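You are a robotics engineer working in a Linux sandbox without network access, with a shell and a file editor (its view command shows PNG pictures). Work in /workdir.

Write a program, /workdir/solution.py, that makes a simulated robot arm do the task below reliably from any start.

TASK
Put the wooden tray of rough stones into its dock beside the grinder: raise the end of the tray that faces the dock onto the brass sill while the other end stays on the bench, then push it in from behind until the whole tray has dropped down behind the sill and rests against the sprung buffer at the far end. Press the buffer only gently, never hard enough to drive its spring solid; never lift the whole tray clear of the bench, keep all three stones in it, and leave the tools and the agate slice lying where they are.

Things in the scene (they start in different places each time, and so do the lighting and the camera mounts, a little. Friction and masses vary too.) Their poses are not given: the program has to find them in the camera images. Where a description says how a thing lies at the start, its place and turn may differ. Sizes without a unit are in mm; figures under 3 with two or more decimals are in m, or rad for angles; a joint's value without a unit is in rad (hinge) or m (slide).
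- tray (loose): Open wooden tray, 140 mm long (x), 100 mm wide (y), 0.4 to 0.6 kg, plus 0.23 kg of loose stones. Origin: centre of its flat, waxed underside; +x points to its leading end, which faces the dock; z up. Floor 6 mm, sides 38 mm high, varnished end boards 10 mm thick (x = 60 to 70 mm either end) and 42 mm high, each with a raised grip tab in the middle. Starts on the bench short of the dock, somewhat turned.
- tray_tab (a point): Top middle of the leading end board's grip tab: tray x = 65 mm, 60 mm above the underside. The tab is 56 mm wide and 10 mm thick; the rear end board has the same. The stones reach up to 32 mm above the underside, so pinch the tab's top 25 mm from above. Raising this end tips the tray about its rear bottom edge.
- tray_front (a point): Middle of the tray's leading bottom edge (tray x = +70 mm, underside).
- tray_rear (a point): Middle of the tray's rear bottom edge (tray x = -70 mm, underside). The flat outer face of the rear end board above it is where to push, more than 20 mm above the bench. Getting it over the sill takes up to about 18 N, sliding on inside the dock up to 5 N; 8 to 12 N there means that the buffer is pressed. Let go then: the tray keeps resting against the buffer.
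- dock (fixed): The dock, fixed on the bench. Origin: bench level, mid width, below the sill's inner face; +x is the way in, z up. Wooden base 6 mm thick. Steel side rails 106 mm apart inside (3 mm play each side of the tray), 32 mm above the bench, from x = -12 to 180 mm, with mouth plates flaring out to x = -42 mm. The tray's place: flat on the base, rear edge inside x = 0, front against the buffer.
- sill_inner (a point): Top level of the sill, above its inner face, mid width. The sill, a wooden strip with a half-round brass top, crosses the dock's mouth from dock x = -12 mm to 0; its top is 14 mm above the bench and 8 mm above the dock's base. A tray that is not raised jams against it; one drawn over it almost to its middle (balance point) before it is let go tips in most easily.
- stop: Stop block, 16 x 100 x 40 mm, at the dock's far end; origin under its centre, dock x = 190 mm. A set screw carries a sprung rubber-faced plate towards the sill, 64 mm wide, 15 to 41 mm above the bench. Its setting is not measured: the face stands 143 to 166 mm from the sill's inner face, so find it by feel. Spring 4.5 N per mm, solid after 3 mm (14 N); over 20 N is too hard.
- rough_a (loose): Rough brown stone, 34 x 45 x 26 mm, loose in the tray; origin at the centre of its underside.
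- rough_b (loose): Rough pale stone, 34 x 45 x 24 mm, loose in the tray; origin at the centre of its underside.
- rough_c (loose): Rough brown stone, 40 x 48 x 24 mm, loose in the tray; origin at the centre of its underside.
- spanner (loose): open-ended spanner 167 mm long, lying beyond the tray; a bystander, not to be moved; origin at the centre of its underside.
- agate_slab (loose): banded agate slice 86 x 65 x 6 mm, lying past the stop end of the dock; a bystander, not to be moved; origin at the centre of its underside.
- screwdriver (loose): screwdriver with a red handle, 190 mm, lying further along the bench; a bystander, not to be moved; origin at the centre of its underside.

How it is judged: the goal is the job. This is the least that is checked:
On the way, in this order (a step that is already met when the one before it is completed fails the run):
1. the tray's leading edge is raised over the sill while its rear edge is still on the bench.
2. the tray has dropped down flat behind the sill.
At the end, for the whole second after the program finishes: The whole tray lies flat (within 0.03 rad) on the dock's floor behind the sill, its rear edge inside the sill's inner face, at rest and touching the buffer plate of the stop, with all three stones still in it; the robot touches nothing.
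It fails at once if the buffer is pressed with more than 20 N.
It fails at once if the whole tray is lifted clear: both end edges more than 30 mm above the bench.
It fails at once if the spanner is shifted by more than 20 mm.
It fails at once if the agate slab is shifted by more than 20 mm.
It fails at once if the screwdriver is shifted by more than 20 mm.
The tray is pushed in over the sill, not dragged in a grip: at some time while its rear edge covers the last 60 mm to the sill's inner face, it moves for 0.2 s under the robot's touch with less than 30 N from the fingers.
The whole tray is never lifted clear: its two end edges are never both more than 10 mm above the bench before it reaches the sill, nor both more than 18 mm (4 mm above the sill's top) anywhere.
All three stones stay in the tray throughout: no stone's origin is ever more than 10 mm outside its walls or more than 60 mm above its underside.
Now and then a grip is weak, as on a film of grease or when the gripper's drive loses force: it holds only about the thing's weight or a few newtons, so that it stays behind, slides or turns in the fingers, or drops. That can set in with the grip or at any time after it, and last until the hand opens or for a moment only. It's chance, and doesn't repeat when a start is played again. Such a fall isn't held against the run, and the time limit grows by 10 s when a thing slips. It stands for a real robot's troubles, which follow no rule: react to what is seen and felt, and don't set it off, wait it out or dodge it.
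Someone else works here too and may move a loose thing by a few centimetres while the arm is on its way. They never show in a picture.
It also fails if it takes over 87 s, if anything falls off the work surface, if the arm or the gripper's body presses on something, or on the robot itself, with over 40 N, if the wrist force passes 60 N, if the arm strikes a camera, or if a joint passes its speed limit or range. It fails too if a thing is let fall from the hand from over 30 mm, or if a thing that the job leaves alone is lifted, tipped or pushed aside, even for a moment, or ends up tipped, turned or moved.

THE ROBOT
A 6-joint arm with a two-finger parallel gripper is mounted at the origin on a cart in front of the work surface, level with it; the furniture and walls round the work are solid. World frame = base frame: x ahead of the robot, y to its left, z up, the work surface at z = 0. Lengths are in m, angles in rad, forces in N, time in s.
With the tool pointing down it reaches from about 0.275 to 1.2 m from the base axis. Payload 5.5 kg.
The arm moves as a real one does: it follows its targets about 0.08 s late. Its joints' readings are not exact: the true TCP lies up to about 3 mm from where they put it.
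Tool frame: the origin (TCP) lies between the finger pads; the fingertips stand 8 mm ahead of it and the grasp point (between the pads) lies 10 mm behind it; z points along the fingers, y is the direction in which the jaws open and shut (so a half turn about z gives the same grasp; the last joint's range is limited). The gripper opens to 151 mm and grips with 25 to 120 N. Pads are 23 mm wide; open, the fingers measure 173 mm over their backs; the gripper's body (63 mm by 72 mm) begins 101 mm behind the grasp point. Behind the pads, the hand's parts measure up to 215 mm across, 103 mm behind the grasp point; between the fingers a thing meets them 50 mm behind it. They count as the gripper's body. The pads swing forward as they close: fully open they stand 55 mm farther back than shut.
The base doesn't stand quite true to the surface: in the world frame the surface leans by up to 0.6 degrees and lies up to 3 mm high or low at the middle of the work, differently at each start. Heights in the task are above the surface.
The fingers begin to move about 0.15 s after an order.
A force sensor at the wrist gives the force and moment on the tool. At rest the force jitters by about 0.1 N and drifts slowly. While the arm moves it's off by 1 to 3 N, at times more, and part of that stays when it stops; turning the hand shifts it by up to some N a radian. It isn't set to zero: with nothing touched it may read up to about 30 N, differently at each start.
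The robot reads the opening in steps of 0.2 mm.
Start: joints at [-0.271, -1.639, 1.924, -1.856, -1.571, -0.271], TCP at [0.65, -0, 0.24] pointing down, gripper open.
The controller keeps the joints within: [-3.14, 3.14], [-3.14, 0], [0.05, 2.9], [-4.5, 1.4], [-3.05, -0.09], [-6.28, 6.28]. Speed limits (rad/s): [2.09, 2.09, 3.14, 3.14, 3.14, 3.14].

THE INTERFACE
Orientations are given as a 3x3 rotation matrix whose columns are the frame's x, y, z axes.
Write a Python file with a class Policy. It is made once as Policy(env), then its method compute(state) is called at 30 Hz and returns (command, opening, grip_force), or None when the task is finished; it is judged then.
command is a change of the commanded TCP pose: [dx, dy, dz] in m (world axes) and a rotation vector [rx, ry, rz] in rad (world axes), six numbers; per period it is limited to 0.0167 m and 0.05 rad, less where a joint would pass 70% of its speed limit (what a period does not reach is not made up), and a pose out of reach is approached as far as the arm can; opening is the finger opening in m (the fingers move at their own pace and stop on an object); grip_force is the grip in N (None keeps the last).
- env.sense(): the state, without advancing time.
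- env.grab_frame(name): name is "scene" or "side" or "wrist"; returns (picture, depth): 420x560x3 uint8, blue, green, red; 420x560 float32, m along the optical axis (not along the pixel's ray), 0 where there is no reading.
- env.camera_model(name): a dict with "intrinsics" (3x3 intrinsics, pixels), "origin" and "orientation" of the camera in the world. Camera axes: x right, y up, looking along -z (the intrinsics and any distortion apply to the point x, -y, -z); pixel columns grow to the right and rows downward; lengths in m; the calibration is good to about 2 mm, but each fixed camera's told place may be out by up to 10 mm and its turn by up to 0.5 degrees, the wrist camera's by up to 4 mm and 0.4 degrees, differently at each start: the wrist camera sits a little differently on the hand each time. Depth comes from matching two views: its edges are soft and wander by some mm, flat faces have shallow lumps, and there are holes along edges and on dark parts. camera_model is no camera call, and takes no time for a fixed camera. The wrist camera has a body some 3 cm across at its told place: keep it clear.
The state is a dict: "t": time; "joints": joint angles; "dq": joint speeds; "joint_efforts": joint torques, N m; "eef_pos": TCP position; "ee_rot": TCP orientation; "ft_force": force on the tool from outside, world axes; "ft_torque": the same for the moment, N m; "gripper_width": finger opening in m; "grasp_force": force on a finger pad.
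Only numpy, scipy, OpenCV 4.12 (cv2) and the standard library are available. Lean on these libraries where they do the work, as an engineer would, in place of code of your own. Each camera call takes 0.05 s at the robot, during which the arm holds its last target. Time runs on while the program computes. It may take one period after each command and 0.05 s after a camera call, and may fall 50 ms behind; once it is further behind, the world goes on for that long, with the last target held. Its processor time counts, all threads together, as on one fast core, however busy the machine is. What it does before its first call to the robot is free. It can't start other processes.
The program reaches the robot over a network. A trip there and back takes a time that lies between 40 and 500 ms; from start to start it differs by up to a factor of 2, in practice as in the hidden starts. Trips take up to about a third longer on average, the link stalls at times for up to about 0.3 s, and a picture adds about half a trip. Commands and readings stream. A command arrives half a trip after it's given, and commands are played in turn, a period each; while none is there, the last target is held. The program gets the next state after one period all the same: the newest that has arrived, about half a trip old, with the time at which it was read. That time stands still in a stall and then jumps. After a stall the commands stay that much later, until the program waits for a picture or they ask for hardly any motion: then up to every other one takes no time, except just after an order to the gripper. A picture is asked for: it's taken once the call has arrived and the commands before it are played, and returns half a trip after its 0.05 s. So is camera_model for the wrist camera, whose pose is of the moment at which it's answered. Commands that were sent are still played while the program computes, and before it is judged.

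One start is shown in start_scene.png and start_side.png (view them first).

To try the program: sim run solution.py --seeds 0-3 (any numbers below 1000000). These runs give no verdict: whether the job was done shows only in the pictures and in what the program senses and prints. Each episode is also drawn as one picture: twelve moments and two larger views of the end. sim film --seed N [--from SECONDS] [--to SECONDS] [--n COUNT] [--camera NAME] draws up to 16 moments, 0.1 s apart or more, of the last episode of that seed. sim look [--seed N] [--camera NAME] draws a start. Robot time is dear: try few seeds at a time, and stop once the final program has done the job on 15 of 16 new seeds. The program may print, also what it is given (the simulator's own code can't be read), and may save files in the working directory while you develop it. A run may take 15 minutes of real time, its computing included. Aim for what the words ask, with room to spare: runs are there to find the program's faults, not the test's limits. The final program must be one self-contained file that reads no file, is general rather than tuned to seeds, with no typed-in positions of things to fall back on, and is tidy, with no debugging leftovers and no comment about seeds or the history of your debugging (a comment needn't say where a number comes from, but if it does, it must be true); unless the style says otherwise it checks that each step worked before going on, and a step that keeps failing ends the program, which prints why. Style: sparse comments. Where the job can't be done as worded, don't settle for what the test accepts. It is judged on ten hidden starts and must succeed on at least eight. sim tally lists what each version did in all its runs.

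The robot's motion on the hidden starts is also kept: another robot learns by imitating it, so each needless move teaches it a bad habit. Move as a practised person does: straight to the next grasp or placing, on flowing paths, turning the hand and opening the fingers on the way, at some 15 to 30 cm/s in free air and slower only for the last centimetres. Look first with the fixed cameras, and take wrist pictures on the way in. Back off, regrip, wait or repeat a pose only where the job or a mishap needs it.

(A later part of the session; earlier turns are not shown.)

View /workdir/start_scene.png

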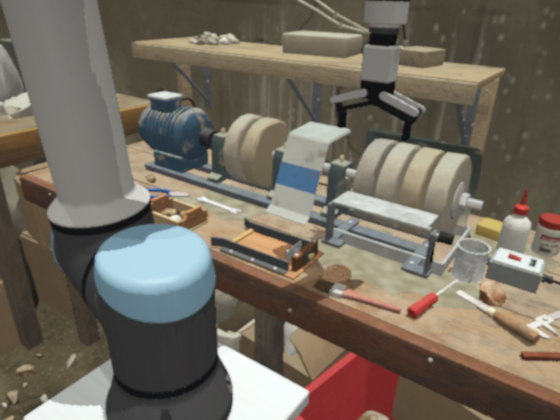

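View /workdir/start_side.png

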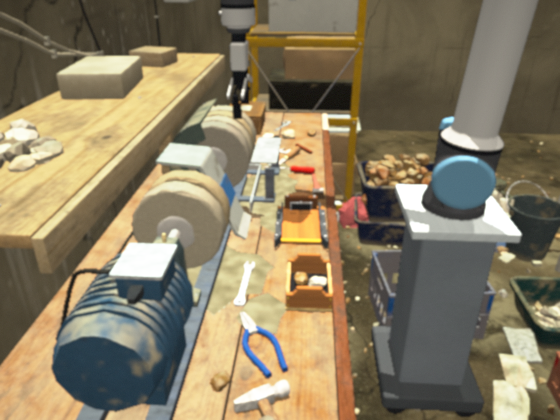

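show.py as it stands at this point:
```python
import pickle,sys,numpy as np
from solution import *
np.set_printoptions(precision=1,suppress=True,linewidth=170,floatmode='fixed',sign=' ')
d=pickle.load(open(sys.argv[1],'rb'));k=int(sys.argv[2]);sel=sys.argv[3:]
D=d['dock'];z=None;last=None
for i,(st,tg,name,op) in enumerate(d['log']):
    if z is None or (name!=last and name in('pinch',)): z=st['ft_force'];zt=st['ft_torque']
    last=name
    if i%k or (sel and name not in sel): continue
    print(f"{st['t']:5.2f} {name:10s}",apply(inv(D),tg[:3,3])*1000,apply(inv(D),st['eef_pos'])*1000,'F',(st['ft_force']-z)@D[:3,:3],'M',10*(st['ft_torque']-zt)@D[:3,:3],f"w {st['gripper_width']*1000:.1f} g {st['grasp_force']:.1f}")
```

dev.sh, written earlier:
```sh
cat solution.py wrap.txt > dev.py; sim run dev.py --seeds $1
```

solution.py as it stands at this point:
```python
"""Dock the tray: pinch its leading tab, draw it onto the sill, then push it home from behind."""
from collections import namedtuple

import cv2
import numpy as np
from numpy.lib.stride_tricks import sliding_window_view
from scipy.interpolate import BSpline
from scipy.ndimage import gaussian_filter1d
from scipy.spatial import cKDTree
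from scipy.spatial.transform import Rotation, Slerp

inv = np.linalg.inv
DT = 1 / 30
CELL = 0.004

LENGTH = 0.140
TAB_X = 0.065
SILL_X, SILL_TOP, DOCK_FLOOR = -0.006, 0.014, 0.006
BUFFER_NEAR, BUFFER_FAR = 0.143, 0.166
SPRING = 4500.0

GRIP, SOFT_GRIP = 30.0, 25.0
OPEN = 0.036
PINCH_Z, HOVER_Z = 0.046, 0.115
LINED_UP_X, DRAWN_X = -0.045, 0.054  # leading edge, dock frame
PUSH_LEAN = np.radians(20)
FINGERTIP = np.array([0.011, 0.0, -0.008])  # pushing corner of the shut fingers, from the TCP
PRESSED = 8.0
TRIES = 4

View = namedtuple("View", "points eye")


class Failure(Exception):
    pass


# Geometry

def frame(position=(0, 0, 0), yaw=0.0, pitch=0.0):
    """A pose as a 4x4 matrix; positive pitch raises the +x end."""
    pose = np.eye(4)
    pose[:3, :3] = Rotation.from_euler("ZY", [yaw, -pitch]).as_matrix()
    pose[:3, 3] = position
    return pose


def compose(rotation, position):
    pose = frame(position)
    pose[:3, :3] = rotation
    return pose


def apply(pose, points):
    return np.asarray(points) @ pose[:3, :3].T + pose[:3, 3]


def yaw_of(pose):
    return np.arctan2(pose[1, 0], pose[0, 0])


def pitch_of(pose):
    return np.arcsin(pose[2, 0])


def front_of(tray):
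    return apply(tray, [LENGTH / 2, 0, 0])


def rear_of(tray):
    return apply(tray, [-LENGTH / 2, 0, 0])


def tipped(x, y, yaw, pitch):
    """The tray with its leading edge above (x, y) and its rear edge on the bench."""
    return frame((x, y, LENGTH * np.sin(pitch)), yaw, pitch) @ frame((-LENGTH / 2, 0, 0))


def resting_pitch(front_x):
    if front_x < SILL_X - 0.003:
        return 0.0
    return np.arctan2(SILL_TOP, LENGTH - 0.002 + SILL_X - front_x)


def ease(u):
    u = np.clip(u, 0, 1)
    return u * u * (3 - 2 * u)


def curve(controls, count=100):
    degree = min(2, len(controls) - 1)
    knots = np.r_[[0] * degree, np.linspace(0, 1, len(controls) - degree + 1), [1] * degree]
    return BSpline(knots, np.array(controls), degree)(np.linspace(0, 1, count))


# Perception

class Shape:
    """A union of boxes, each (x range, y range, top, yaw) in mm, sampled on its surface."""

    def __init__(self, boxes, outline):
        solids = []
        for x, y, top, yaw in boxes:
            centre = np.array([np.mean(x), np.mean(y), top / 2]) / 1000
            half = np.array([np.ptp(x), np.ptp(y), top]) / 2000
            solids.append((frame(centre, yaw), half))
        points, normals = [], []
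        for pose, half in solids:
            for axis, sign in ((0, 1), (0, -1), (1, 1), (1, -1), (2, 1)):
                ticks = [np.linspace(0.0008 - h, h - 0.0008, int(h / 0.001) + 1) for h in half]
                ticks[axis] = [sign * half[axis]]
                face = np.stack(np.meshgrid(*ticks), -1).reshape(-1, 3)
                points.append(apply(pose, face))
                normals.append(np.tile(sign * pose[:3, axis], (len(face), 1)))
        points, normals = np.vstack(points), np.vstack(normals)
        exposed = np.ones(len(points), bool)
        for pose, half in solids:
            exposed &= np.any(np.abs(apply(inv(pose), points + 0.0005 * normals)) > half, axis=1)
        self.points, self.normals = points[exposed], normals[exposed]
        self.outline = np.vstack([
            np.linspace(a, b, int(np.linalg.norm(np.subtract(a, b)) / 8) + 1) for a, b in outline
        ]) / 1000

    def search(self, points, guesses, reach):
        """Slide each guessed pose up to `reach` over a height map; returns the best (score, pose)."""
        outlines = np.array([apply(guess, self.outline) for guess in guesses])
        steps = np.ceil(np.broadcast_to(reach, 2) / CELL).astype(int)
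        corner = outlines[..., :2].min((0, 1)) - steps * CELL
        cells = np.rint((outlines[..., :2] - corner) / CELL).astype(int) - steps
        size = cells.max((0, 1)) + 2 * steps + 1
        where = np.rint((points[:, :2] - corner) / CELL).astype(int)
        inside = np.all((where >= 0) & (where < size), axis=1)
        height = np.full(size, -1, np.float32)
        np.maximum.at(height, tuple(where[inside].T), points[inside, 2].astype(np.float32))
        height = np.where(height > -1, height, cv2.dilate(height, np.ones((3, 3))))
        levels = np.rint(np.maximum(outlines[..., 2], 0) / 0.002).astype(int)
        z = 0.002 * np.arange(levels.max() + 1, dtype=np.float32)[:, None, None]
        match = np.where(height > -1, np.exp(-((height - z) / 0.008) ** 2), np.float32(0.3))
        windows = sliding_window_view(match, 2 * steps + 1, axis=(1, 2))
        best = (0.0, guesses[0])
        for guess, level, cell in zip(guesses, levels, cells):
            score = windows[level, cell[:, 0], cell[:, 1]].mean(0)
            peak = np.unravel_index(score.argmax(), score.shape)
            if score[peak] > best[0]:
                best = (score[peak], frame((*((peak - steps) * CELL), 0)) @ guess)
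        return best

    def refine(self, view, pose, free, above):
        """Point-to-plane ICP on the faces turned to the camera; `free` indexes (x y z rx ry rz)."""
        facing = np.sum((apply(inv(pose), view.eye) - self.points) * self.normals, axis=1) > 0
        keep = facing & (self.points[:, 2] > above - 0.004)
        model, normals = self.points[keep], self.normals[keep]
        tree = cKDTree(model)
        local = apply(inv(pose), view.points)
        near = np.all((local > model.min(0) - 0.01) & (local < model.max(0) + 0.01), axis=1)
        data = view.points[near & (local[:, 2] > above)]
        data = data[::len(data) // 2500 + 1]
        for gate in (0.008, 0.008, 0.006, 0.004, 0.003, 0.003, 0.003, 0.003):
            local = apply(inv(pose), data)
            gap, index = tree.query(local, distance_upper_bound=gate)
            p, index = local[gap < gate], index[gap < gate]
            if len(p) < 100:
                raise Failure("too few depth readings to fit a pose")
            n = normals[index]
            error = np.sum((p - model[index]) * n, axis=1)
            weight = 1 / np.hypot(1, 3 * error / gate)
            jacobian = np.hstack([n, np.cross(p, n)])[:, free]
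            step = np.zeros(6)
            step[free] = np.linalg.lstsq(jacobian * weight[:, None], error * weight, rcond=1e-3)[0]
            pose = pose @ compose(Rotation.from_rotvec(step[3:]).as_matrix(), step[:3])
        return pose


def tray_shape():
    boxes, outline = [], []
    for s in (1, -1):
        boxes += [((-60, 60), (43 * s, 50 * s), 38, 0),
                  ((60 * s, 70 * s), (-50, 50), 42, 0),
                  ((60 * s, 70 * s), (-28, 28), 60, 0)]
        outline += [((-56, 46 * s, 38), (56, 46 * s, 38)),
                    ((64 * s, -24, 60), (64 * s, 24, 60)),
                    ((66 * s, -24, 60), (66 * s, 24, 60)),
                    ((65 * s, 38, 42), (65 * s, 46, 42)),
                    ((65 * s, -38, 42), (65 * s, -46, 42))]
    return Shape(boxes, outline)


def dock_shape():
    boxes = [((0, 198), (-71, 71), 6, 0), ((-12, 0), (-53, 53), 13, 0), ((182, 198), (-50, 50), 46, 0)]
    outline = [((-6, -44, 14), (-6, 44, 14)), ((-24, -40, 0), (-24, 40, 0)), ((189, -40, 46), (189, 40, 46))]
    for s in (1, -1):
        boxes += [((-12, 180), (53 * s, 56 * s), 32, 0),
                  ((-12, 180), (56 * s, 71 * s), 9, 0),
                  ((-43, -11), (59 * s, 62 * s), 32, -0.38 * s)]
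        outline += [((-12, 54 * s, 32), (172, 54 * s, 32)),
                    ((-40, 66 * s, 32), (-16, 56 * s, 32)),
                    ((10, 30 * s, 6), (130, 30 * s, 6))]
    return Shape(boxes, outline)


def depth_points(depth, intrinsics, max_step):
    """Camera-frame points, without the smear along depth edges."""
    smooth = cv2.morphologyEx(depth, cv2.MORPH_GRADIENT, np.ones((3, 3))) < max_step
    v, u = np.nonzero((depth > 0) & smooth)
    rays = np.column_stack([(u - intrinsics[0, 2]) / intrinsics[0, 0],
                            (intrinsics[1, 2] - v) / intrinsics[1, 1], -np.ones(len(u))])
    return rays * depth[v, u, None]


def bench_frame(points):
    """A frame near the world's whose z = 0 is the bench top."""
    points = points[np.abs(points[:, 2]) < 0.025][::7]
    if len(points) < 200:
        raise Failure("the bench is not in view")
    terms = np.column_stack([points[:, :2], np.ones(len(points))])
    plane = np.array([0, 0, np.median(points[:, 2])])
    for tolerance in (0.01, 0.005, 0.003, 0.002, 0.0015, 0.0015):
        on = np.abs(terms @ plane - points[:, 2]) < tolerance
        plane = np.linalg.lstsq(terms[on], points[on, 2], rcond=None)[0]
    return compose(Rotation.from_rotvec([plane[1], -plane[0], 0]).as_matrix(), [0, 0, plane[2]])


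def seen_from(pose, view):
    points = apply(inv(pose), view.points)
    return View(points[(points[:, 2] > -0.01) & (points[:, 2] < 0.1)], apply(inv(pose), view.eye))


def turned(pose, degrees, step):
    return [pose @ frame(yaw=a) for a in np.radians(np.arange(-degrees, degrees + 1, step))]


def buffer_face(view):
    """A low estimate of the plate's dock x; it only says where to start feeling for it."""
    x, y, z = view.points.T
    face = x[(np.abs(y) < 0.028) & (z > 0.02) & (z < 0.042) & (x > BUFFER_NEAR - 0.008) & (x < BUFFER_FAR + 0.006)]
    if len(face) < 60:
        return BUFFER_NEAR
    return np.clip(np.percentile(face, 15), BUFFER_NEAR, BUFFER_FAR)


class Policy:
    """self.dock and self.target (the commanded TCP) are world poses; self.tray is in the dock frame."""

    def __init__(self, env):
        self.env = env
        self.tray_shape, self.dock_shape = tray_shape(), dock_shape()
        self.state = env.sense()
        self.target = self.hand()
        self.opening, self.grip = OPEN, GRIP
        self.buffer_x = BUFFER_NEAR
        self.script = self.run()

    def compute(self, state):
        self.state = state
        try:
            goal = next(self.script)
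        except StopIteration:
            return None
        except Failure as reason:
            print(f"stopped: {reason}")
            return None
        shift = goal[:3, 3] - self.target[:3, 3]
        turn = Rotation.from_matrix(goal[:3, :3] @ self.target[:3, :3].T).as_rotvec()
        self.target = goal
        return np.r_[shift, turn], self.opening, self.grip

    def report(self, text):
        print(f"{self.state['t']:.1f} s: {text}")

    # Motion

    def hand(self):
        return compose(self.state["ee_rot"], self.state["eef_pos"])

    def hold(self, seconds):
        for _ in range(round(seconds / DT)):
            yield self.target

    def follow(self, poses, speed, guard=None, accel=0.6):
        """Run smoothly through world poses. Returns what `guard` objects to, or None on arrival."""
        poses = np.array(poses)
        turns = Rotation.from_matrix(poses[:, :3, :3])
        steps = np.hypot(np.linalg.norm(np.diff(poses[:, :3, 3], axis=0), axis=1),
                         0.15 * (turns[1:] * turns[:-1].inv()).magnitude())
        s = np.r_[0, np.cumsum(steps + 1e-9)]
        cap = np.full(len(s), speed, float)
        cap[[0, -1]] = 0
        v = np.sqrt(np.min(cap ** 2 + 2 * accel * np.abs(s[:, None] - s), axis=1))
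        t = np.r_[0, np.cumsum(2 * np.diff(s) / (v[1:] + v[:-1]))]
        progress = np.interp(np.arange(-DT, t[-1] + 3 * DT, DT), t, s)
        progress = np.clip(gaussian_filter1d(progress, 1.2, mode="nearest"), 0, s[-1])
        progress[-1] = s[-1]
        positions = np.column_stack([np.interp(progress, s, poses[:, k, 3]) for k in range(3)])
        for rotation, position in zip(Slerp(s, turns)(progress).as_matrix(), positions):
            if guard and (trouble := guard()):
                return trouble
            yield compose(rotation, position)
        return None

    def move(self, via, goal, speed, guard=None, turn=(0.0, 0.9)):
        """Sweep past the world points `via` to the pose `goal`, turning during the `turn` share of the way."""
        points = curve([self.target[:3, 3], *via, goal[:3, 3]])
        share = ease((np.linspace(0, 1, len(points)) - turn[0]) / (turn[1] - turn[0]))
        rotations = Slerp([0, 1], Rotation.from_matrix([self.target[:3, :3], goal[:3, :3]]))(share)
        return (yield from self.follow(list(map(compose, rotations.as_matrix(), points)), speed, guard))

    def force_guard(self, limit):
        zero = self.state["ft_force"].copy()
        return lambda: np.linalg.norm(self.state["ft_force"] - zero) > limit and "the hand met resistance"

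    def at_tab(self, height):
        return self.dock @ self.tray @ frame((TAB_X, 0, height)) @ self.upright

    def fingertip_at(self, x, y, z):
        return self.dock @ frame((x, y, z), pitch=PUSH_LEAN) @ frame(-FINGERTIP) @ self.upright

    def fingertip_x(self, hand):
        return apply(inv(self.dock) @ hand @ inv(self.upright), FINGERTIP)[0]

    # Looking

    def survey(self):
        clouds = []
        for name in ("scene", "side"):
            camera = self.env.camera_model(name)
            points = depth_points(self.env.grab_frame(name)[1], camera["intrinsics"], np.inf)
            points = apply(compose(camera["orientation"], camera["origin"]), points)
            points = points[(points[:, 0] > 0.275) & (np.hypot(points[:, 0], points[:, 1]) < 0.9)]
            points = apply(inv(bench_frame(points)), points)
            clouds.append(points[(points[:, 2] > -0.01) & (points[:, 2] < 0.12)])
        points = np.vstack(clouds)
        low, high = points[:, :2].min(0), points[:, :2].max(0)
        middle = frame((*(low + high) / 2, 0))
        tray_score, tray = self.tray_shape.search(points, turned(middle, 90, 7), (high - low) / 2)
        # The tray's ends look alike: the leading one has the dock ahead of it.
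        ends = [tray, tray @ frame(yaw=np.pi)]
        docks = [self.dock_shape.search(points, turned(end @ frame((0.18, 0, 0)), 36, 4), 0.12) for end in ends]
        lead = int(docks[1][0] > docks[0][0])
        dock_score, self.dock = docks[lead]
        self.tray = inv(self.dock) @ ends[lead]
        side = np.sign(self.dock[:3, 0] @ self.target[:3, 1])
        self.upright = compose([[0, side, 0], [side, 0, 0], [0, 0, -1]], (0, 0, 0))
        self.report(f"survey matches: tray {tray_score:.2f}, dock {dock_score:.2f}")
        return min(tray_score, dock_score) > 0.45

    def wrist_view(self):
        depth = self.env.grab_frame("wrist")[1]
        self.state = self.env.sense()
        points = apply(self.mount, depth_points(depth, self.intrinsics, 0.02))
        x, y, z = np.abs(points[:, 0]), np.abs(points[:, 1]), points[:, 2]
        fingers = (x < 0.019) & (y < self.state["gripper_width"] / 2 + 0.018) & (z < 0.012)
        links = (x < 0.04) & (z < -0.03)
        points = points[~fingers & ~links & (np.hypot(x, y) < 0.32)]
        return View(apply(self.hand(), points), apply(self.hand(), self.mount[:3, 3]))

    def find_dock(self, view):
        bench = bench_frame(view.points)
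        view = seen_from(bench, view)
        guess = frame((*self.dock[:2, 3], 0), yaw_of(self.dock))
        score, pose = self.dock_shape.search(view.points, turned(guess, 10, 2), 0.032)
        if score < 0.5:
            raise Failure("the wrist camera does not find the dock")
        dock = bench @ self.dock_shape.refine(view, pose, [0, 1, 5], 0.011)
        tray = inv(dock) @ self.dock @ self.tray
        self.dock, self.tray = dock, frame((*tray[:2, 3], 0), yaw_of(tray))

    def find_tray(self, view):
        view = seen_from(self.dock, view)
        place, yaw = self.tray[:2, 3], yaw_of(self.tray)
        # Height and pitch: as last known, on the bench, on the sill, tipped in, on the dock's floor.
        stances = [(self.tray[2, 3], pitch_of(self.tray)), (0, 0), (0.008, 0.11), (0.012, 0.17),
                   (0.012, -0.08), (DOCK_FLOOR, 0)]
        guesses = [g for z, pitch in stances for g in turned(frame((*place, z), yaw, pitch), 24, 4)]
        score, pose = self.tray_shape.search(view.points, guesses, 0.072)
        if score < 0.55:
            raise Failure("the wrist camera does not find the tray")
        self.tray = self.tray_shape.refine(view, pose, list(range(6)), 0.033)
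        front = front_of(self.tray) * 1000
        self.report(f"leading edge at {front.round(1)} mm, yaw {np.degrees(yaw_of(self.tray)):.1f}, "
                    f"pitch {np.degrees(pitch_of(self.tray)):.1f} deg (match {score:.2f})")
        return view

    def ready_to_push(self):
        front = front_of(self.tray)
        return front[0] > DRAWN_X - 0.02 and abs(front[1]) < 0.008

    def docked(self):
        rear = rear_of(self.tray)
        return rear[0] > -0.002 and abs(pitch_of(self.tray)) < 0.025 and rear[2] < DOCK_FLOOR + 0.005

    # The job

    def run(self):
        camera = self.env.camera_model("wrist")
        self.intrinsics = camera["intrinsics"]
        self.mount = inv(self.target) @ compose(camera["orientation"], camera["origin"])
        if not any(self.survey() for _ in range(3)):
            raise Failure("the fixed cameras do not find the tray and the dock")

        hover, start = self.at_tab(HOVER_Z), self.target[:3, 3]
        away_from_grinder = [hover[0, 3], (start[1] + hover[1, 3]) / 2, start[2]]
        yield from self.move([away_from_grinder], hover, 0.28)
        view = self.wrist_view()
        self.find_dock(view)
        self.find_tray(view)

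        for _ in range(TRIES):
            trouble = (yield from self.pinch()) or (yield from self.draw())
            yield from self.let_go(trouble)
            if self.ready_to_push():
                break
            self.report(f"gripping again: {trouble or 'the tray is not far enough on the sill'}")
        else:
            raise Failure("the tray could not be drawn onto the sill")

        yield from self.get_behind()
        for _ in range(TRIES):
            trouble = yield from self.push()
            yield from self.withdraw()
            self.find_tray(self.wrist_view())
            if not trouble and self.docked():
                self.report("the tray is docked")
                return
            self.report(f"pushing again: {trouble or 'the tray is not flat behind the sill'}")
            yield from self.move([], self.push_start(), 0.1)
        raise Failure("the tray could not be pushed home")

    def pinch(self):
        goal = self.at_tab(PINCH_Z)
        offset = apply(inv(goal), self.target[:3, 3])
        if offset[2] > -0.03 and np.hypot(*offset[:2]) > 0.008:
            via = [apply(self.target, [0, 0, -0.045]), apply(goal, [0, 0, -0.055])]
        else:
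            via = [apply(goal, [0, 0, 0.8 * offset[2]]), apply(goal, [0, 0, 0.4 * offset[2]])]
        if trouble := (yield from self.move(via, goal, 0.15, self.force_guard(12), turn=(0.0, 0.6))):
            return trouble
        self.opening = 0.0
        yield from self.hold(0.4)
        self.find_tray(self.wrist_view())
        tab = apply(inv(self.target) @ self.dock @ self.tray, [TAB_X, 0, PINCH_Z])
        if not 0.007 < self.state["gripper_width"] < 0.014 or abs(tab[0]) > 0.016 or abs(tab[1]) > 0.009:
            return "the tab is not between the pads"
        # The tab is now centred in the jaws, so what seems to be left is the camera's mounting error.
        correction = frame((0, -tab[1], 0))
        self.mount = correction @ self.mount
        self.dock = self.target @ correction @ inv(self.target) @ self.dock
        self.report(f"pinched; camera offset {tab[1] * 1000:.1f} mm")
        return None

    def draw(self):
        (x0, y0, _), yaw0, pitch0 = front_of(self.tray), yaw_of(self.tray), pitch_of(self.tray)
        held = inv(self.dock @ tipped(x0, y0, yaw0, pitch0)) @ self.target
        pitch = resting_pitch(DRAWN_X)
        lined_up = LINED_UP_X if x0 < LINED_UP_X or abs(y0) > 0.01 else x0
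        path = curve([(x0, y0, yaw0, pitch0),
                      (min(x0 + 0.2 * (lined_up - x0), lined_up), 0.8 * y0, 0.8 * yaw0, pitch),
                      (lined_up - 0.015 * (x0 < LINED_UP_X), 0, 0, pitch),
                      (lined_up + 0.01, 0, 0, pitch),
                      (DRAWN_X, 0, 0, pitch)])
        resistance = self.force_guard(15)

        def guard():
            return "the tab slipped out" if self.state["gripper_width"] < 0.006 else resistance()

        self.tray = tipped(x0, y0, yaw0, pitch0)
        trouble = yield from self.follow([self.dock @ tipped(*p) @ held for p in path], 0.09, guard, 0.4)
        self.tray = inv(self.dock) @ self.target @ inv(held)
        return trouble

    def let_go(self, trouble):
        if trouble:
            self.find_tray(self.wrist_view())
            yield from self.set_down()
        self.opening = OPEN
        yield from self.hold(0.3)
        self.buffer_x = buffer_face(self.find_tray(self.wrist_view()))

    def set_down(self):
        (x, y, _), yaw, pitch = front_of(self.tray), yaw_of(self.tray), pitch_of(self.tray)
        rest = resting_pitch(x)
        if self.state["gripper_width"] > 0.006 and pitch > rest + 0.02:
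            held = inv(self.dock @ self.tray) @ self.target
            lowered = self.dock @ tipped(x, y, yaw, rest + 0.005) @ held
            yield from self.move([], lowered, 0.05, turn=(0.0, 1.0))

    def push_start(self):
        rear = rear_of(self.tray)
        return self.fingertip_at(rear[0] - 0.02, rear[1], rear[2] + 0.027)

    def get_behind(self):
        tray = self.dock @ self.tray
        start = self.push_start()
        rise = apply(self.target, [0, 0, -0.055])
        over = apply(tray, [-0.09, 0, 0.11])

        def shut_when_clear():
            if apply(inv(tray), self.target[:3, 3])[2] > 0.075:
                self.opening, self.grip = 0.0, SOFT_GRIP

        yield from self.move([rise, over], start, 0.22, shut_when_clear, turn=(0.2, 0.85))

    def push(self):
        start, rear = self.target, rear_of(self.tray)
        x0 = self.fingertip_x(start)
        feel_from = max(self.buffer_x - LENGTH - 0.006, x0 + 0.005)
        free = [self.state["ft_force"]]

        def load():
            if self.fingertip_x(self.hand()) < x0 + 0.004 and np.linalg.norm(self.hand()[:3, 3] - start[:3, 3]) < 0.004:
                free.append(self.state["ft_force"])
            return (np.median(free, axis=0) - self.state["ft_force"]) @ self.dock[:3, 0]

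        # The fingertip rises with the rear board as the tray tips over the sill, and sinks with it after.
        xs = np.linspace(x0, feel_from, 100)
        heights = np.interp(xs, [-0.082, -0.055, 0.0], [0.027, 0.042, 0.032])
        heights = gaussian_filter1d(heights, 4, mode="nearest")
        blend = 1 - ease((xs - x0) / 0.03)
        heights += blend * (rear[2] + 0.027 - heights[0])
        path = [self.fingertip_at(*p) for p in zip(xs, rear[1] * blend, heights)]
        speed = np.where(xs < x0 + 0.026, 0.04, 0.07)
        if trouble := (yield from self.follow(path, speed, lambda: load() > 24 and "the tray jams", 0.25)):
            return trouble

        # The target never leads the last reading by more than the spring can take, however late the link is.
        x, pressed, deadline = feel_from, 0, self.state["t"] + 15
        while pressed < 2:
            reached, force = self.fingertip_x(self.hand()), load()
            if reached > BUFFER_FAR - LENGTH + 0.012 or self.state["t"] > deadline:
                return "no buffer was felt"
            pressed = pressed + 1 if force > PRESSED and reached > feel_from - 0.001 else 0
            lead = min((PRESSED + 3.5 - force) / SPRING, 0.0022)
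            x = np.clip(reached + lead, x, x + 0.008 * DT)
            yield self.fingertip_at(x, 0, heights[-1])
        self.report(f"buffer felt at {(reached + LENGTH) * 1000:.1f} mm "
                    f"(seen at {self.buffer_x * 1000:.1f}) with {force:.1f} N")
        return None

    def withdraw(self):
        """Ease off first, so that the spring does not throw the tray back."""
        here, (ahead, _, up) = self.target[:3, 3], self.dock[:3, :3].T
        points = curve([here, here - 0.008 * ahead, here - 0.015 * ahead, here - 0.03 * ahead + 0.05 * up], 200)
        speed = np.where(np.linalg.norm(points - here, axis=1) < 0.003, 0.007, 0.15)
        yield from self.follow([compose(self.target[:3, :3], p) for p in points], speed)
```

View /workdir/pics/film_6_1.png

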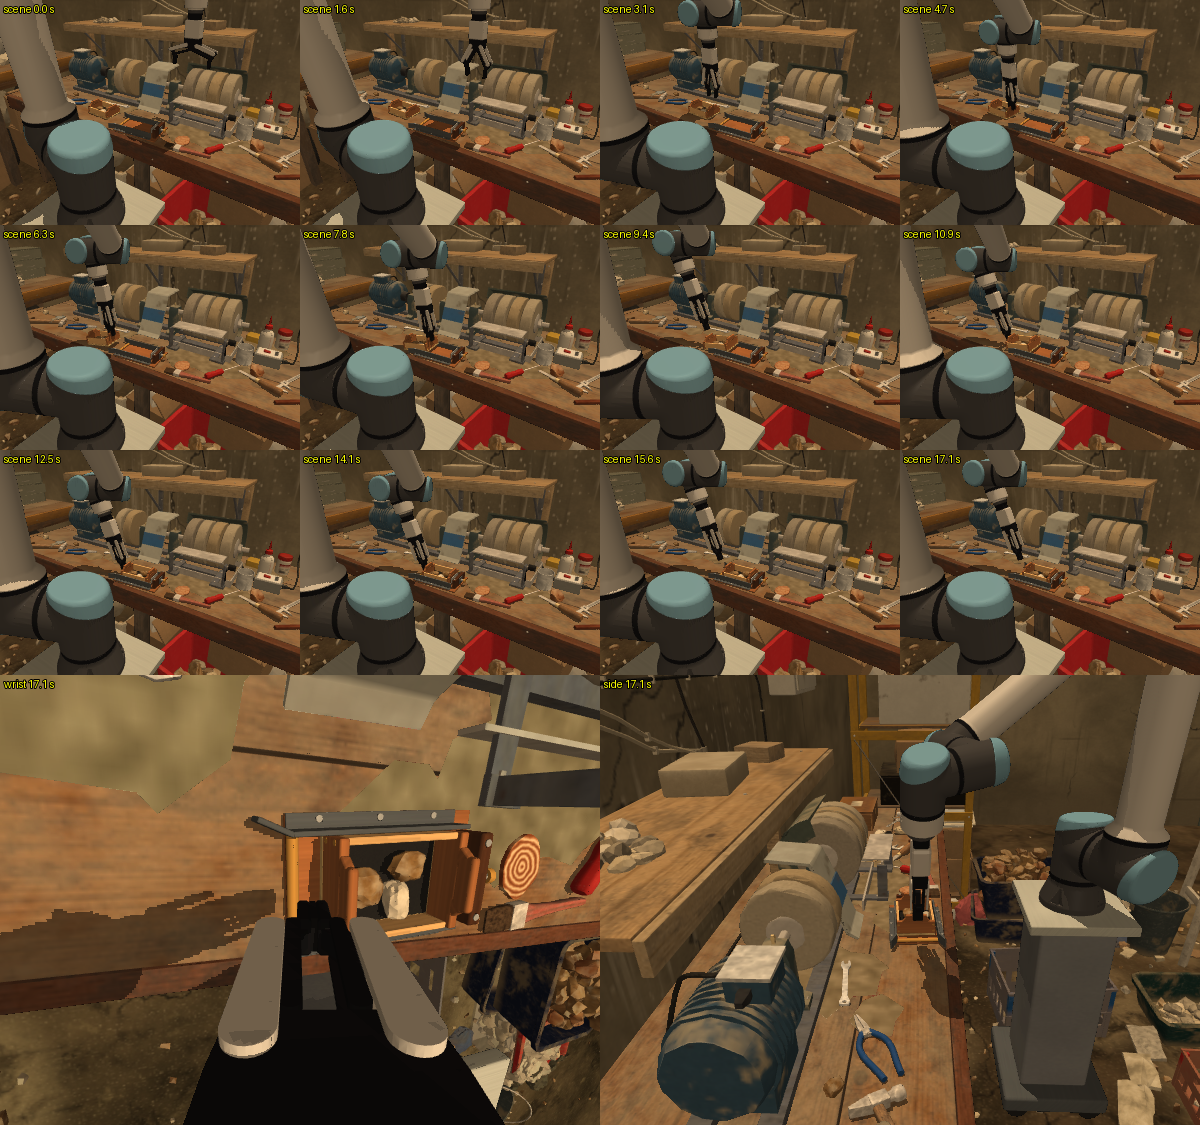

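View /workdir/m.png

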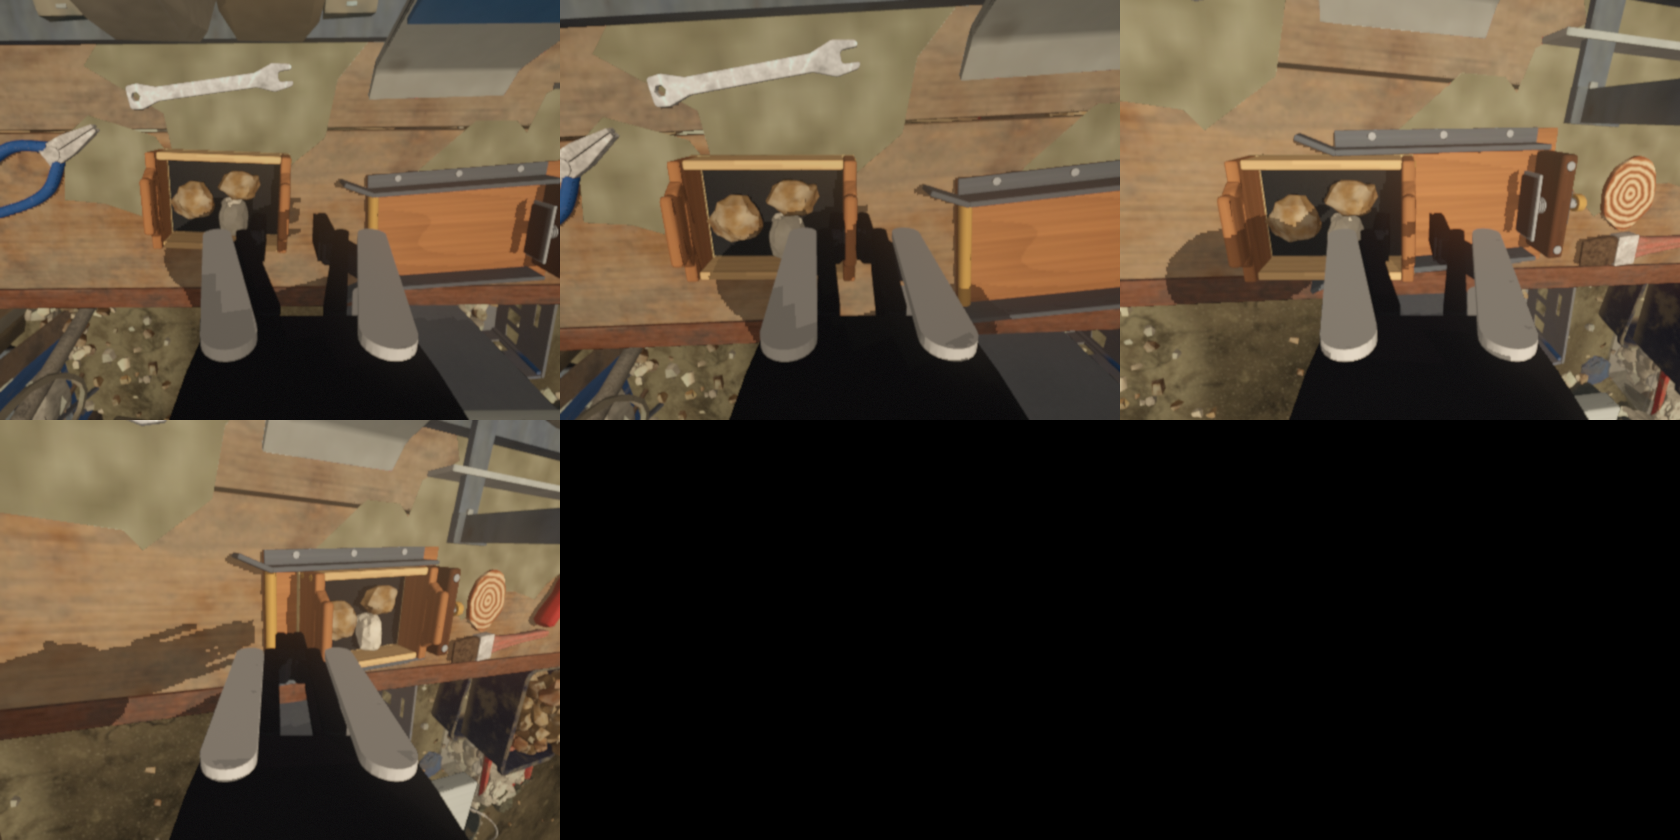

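```bash
cd /workdir; python3 show.py logs/000* 1 push | sed -n 62,78p; python3 - <<'E'
s=open('solution.py').read()
a=s.index('    def find_tray(');b=s.index('    def ready_to_push')
s=s[:a]+'''    def find_tray(self, view):
        view = seen_from(self.dock, view)
        place, yaw = self.tray[:2, 3], yaw_of(self.tray)
        # Height and pitch: as last known, on the bench, on the sill (twice), tipped in, on the dock's floor.
        stances = [(self.tray[2, 3], pitch_of(self.tray)), (0, 0), (0.008, 0.11), (0.012, 0.17),
                   (0.012, -0.08), (DOCK_FLOOR, 0)]
        guesses = [g for z, pitch in stances for g in turned(frame((*place, z), yaw, pitch), 24, 4)]
        score, pose = self.tray_shape.search(view.points, guesses, 0.072)
        if score < 0.55:
            return False
        self.tray = self.tray_shape.refine(view, pose, list(range(6)), 0.033)
        x, y, z = front_of(self.tray) * 1000
        self.report(f"leading edge at ({x:.1f}, {y:.1f}, {z:.1f}) mm, yaw {np.degrees(yaw_of(self.tray)):.1f}, "
                    f"pitch {np.degrees(pitch_of(self.tray)):.1f} deg (match {score:.2f})")
        return True

    def look(self, for_dock=False):
        """Find the tray with the hand empty, rising for a wider view if need be."""
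        for _ in range(3):
            view = self.wrist_view()
            if (not for_dock or self.find_dock(view)) and self.find_tray(view):
                return view
            yield from self.move([], frame((0, 0, 0.04)) @ self.target, 0.15)
        raise Failure("the wrist camera does not find the tray and the dock")

'''+s[b:]
s=s.replace('''            raise Failure("the wrist camera does not find the dock")''','''            return False''')
s=s.replace('''frame((*tray[:2, 3], 0), yaw_of(tray))
''','''frame((*tray[:2, 3], 0), yaw_of(tray))
        return True
''')
a=s.index('        view = self.wrist_view()\n        self.find_dock(view)')
s=s[:a]+'''        yield from self.look(for_dock=True)

        mishaps = 0
        while mishaps < MAX_MISHAPS:
            if self.ready_to_push():
                trouble = (yield from self.get_behind()) or (yield from self.push())
                yield from self.withdraw()
                yield from self.look()
                if not trouble and self.docked():
                    self.report("the tray is docked")
                    return
                trouble = trouble or "the tray is not flat against the buffer"
            else:
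                trouble = (yield from self.pinch()) or (yield from self.draw())
                yield from self.let_go(trouble)
                if not self.ready_to_push():
                    trouble = trouble or "the tray is not far enough on the sill"
            if trouble:
                mishaps += 1
                self.report(trouble)
        raise Failure(f"too many mishaps, the last one: {trouble}")

    def pinch(self):
        self.opening, self.grip = OPEN, GRIP
        goal = self.at_tab(PINCH_Z)
        offset = apply(inv(goal), self.target[:3, 3])
        if offset[2] > -0.04 and np.hypot(*offset[:2]) > 0.008:
            via = [apply(self.target, [0, 0, -0.045 - offset[2]]), apply(goal, [0, 0, -0.05])]
        else:
            via = [apply(goal, [0, 0, 0.8 * offset[2]]), apply(goal, [0, 0, 0.4 * offset[2]])]
        resistance = self.force_guard(12)

        def guard():
            if np.linalg.norm(self.target[:3, 3] - goal[:3, 3]) < 0.002:
                self.opening = 0.0
                return None
            return resistance()

        if trouble := (yield from self.move(via, goal, 0.15, guard, turn=(0.0, 0.6))):
            return trouble
        yield from self.hold(0.27)
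        if not self.find_tray(self.wrist_view()):
            return "the tray is out of sight"
        tab = apply(inv(self.target) @ self.dock @ self.tray, [TAB_X, 0, PINCH_Z])
        if not EMPTY < self.state["gripper_width"] < 0.014 or abs(tab[0]) > 0.016 or abs(tab[1]) > 0.009:
            return "the tab is not between the pads"
        # The tab is now centred in the jaws, so any offset seen is the camera's mounting error.
        correction = frame((0, -tab[1], 0))
        self.mount = correction @ self.mount
        self.dock = self.target @ correction @ inv(self.target) @ self.dock
        self.report(f"pinched; camera offset {tab[1] * 1000:.1f} mm")
        return None

    def draw(self):
        (x0, y0, _), yaw0, pitch0 = front_of(self.tray), yaw_of(self.tray), pitch_of(self.tray)
        held = inv(self.dock @ tipped(x0, y0, yaw0, pitch0)) @ self.target
        pitch = resting_pitch(DRAWN_X) + 0.006
        lined_up = LINED_UP_X if x0 < LINED_UP_X or abs(y0) > 0.01 else x0
        path = curve([(x0, y0, yaw0, pitch0),
                      (min(x0 + 0.2 * (lined_up - x0), lined_up), 0.8 * y0, 0.8 * yaw0, pitch),
                      (lined_up - 0.015 * (x0 < LINED_UP_X), 0, 0, pitch),
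                      (lined_up + 0.01, 0, 0, pitch),
                      (DRAWN_X, 0, 0, pitch)])
        resistance = self.force_guard(15)

        def guard():
            return "the tab slipped out" if self.state["gripper_width"] < EMPTY else resistance()

        trouble = yield from self.follow([self.dock @ tipped(*p) @ held for p in path], 0.09, guard, 0.4)
        self.tray = inv(self.dock) @ self.target @ inv(held)
        return trouble

    def let_go(self, trouble):
        if trouble and self.state["gripper_width"] > EMPTY and self.find_tray(self.wrist_view()):
            yield from self.set_down()
        self.opening = OPEN
        yield from self.hold(0.23)
        view = yield from self.look()
        self.buffer_x = buffer_face(seen_from(self.dock, view))

    def set_down(self):
        (x, y, _), yaw, pitch = front_of(self.tray), yaw_of(self.tray), pitch_of(self.tray)
        rest = resting_pitch(x)
        if self.state["gripper_width"] > EMPTY and pitch > rest + 0.02:
            held = inv(self.dock @ self.tray) @ self.target
            lowered = self.dock @ tipped(x, y, yaw, rest + 0.005) @ held
            yield from self.move([], lowered, 0.05, turn=(0.0, 1.0))

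    def get_behind(self):
        rear, tray = rear_of(self.tray), self.dock @ self.tray
        goal = self.fingertip_at(rear[0] - 0.018, rear[1], max(rear[2] + 0.02, 0.027))
        behind = self.fingertip_x(self.target) < rear[0] - 0.012
        via = [] if behind else [apply(self.target, [0, 0, -0.055]), apply(tray, [-0.09, 0, 0.11])]
        resistance = self.force_guard(15)

        def guard():
            if behind or apply(inv(tray), self.target[:3, 3])[2] > 0.075:
                self.opening, self.grip = 0.0, SOFT_GRIP
            return resistance()

        return (yield from self.move(via, goal, 0.22, guard, turn=(0.2, 0.85)))

    def push(self):
        start = self.target[:3, 3]
        x0, y0, z0 = self.fingertip(self.target)
        feel_from = max(self.buffer_x - LENGTH - 0.005, x0 + 0.005)
        free = []

        def load():
            if np.linalg.norm(self.state["eef_pos"] - start) < 0.005:
                free.append(self.state["ft_force"])
            return (np.median(free, axis=0) - self.state["ft_force"]) @ self.dock[:3, 0] if free else 0.0

        def pushing_at(x):
            blend = 1 - ease((x - x0) / 0.03)
            return self.fingertip_at(x, blend * y0, push_height(x) + blend * (z0 - push_height(x0)))

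        xs = np.linspace(x0, feel_from, 100)
        speed = np.where(xs < x0 + 0.024, 0.04, 0.07)
        trouble = yield from self.follow([pushing_at(x) for x in xs], speed,
                                         lambda: load() > 24 and "the tray jams", 0.25)
        trouble = trouble or (yield from self.feel_for_buffer(feel_from, load, pushing_at))
        self.tray = frame((self.fingertip(self.target)[0] + LENGTH / 2, 0, DOCK_FLOOR))
        return trouble

    def feel_for_buffer(self, x, load, pushing_at):
        """The target never leads the last reading by more than the spring can take, however late that is."""
        first, unloaded_at, deadline = x, self.state["t"], self.state["t"] + 15
        while True:
            reached, force, now = self.fingertip(self.hand())[0], load(), self.state["t"]
            if force < PRESSED or reached < first - 0.0015:
                unloaded_at = now
            if now - unloaded_at > 0.12:
                self.report(f"buffer felt at {(reached + LENGTH) * 1000:.1f} mm "
                            f"(seen at {self.buffer_x * 1000:.1f}) with {force:.1f} N")
                return None
            if reached > BUFFER_FAR - LENGTH + 0.012 or now > deadline:
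                return "no buffer was felt"
            lead = min((PUSH_CEILING - force) / SPRING, 0.0022)
            x = np.clip(reached + lead, x, x + 0.008 * DT)
            yield pushing_at(x)

    def withdraw(self):
        """Ease off first, so that the spring does not throw the tray back."""
        here, (ahead, _, up) = self.target[:3, 3], self.dock[:3, :3].T
        points = curve([here, here - 0.008 * ahead, here - 0.015 * ahead, here - 0.03 * ahead + 0.05 * up], 200)
        speed = np.where(np.linalg.norm(points - here, axis=1) < 0.003, 0.007, 0.15)
        yield from self.follow([compose(self.target[:3, :3], p) for p in points], speed)
'''
s=s.replace('''    def fingertip_x(self, hand):
        return apply(inv(self.dock) @ hand @ inv(self.upright), FINGERTIP)[0]''','''    def fingertip(self, hand):
        return apply(inv(self.dock) @ hand @ inv(self.upright), FINGERTIP)''').replace('self.fingertip_x(self.target)','self.fingertip(self.target)[0]')
s=s.replace('''PRESSED = 8.0
TRIES = 4''','''PRESSED, PUSH_CEILING = 8.0, 13.0
MAX_MISHAPS = 5''').replace('OPEN = 0.036','OPEN, EMPTY = 0.036, 0.005')
s=s.replace('''def curve(''','''def push_height(x):
    """The fingertip rises with the rear board as the tray tips over the sill, and sinks with it after."""
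    return 0.027 + 0.016 * ease((x + 0.088) / 0.038) - 0.012 * ease((x + 0.05) / 0.062)


def curve(''')
s=s.replace('''        return rear[0] > -0.002 and abs(pitch_of(self.tray)) < 0.025 and rear[2] < DOCK_FLOOR + 0.005''','''        flat = abs(pitch_of(self.tray)) < 0.025 and rear[2] < DOCK_FLOOR + 0.005
        return flat and rear[0] > -0.002 and front_of(self.tray)[0] > self.buffer_x - 0.004''')
open('solution.py','w').write(s)
E
bash dev.sh 2-7
```

```text
11.79 push       [-8.6  0.0 35.8] [-28.1   0.2  38.6] F [-3.9  0.8  3.6] M [  0.1  15.9   0.3] w -0.0 g 1.3
11.83 push       [-6.4  0.0 35.8] [-25.2   0.2  38.1] F [-3.5  0.7  4.1] M [  0.3  15.9   0.3] w -0.0 g 1.3
11.84 push       [-4.4  0.0 35.8] [-24.7   0.2  38.0] F [-3.3  0.5  4.1] M [  0.1  15.8   0.2] w -0.0 g 1.3
11.88 push       [-2.6  0.0 35.8] [-22.4   0.2  37.6] F [-3.8  0.4  3.7] M [  0.2  15.9   0.3] w -0.0 g 1.3
11.93 push       [-1.0  0.0 35.8] [-18.9   0.2  37.0] F [-3.7  1.0  3.8] M [  0.3  16.0   0.3] w -0.0 g 1.3
11.95 push       [  0.2   0.0  35.8] [-17.2   0.2  36.7] F [-3.6  1.0  3.7] M [  0.2  16.1   0.3] w -0.0 g 1.3
11.99 push       [  1.1   0.0  35.8] [-14.2   0.1  36.4] F [-1.3  1.0  1.2] M [  0.3  11.6   0.3] w -0.0 g 0.2
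12.02 push       [  1.7   0.0  35.8] [-12.4   0.1  36.1] F [-0.7  1.5  1.5] M [ 0.1  9.2  0.3] w -0.0 g 0.0
12.05 push       [  2.2   0.0  35.8] [-10.1   0.0  35.9] F [-7.5  0.5  3.3] M [-1.3 28.2 -0.3] w -0.0 g 2.6
12.09 push       [  2.5   0.0  35.8] [-7.4  0.1 35.9] F [-4.1  1.0  3.1] M [  0.1  17.6   0.3] w -0.0 g 1.6
12.12 push       [  2.6   0.0  35.8] [-5.4  0.1 35.9] F [-2.8  1.3  2.7] M [  0.8  13.9   0.6] w -0.0 g 1.0
12.16 push       [  2.6   0.0  35.8] [-3.5  0.1 35.9] F [-4.0  0.9  3.4] M [  0.2  16.6   0.2] w -0.0 g 1.4
12.19 push       [  2.6   0.0  35.8] [-1.9  0.2 35.9] F [-3.6  0.5  3.5] M [  0.4  15.3   0.5] w -0.0 g 1.2
12.22 push       [  2.6   0.0  35.8] [-0.6  0.2 35.9] F [-3.7  0.5  3.9] M [  0.3  15.2   0.3] w -0.0 g 1.2
12.24 push       [  2.6   0.0  35.8] [-0.0  0.2 35.9] F [-3.5  0.6  3.7] M [  0.3  15.1   0.4] w -0.0 g 1.2
12.29 push       [  2.9   0.0  35.8] [  1.2   0.2  35.9] F [-3.4  0.7  3.8] M [  0.3  15.4   0.3] w -0.0 g 1.2
12.32 push       [  3.2   0.0  35.8] [  1.7   0.2  35.9] F [-3.4  0.8  3.5] M [  0.3  15.9   0.3] w -0.0 g 1.3
seed 2: ran (17.27 s, 0.59 s of it while the program computed)
  peaks (forces smoothed over 0.04 s; joint_speed as a share of its limit): {'wrist_N': 9.15, 'joint_speed': 0.25}
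  printed:
    0.0 s: survey matches: tray 0.63, dock 0.72
    3.6 s: leading edge at (-85.8, 38.5, -0.5) mm, yaw 9.7, pitch -0.1 deg (match 0.89)
    5.2 s: leading edge at (-84.7, 38.8, 0.2) mm, yaw 9.6, pitch 0.0 deg (match 0.85)
    5.2 s: pinched; camera offset 1.0 mm
    8.3 s: leading edge at (54.0, -0.6, 25.4) mm, yaw -0.0, pitch 10.4 deg (match 0.81)
    14.2 s: buffer felt at 163.3 mm (seen at 161.1) with 8.6 N
    15.8 s: leading edge at (161.2, -0.4, 6.3) mm, yaw 0.3, pitch -0.1 deg (match 0.89)
    15.8 s: the tray is docked
    /workdir/logs/003_1333.pkl
seed 3: ran (17.91 s, 0.5 s of it while the program computed)
  peaks (forces smoothed over 0.04 s; joint_speed as a share of its limit): {'wrist_N': 9.36, 'joint_speed': 0.24}
  printed:
    0.0 s: survey matches: tray 0.76, dock 0.57
    3.7 s: leading edge at (-70.0, -13.4, -0.4) mm, yaw -11.0, pitch 0.0 deg (match 0.90)
    5.4 s: leading edge at (-69.7, -13.6, -0.0) mm, yaw -11.0, pitch 0.1 deg (match 0.85)
    5.4 s: pinched; camera offset 0.3 mm
    8.4 s: leading edge at (53.7, -0.1, 25.3) mm, yaw 0.1, pitch 10.3 deg (match 0.80)
    14.7 s: buffer felt at 167.8 mm (seen at 164.8) with 8.7 N
    16.4 s: leading edge at (164.5, -0.2, 6.0) mm, yaw -0.2, pitch -0.1 deg (match 0.88)
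    16.4 s: the tray is docked
    /workdir/logs/002_1334.pkl
seed 4: ran (18.8 s, 0.47 s of it while the program computed)
  peaks (forces smoothed over 0.04 s; joint_speed as a share of its limit): {'wrist_N': 9.19, 'joint_speed': 0.25}
  printed:
    0.0 s: survey matches: tray 0.67, dock 0.66
    4.0 s: leading edge at (-121.0, -102.9, -0.3) mm, yaw -5.8, pitch -0.1 deg (match 0.90)
    5.7 s: leading edge at (-120.5, -102.6, 0.5) mm, yaw -5.6, pitch 0.1 deg (match 0.84)
    5.7 s: pinched; camera offset 0.3 mm
    9.4 s: leading edge at (53.8, -0.5, 25.5) mm, yaw -0.1, pitch 10.3 deg (match 0.80)
    15.6 s: buffer felt at 160.7 mm (seen at 158.4) with 8.3 N
    17.3 s: leading edge at (159.3, 0.9, 6.5) mm, yaw 0.1, pitch -0.0 deg (match 0.85)
    17.3 s: the tray is docked
    /workdir/logs/004_1335.pkl
seed 5: ran (16.3 s, 0.52 s of it while the program computed)
  peaks (forces smoothed over 0.04 s; joint_speed as a share of its limit): {'wrist_N': 9.42, 'joint_speed': 0.25}
  printed:
    0.0 s: survey matches: tray 0.74, dock 0.65
    3.4 s: leading edge at (-128.6, 3.5, -0.5) mm, yaw -7.8, pitch -0.1 deg (match 0.90)
    4.9 s: leading edge at (-127.0, 3.7, -0.1) mm, yaw -7.8, pitch 0.0 deg (match 0.85)
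    4.9 s: pinched; camera offset 1.5 mm
    8.0 s: leading edge at (54.0, -0.4, 25.1) mm, yaw -0.2, pitch 10.4 deg (match 0.81)
    13.3 s: buffer felt at 152.5 mm (seen at 150.2) with 8.5 N
    14.8 s: leading edge at (150.2, -2.0, 5.9) mm, yaw 0.0, pitch -0.0 deg (match 0.85)
    14.8 s: the tray is docked
    /workdir/logs/001_1337.pkl
seed 6: ran (18.45 s, 0.44 s of it while the program computed)
  peaks (forces smoothed over 0.04 s; joint_speed as a share of its limit): {'wrist_N': 9.41, 'joint_speed': 0.25}
  printed:
    0.0 s: survey matches: tray 0.67, dock 0.73
    3.6 s: leading edge at (-110.6, 50.9, -0.6) mm, yaw -3.5, pitch -0.0 deg (match 0.93)
    5.3 s: leading edge at (-108.5, 50.8, -0.6) mm, yaw -3.5, pitch 0.0 deg (match 0.85)
    5.3 s: pinched; camera offset 2.1 mm
    8.5 s: leading edge at (53.8, -0.5, 24.8) mm, yaw -0.0, pitch 10.2 deg (match 0.82)
    15.3 s: buffer felt at 166.5 mm (seen at 161.8) with 8.5 N
    16.9 s: leading edge at (161.3, -0.9, 5.4) mm, yaw 0.1, pitch -0.1 deg (match 0.88)
    16.9 s: the tray is docked
    /workdir/logs/006_1368.pkl
seed 7: ran (17.71 s, 0.48 s of it while the program computed)
  peaks (forces smoothed over 0.04 s; joint_speed as a share of its limit): {'wrist_N': 9.17, 'joint_speed': 0.22}
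  printed:
    0.0 s: survey matches: tray 0.70, dock 0.61
    3.7 s: leading edge at (-99.2, -20.9, -0.5) mm, yaw 12.1, pitch -0.1 deg (match 0.91)
    5.3 s: leading edge at (-99.5, -20.9, -0.2) mm, yaw 12.3, pitch 0.0 deg (match 0.85)
    5.3 s: pinched; camera offset -0.3 mm
    8.4 s: leading edge at (54.1, -0.4, 24.6) mm, yaw 0.0, pitch 10.2 deg (match 0.79)
    14.6 s: buffer felt at 155.6 mm (seen at 152.2) with 8.4 N
    16.2 s: leading edge at (152.0, 0.7, 5.4) mm, yaw 0.2, pitch -0.1 deg (match 0.89)
    16.2 s: the tray is docked
    /workdir/logs/005_1371.pkl
seed 2 drawn, picture: /workdir/pics/film_12_2.png
seed 3 drawn, picture: /workdir/pics/film_12_3.png
seed 4 drawn, picture: /workdir/pics/film_12_4.png
seed 5 drawn, picture: /workdir/pics/film_12_5.png
seed 6 drawn, picture: /workdir/pics/film_12_6.png
seed 7 drawn, picture: /workdir/pics/film_12_7.png
6 run
```

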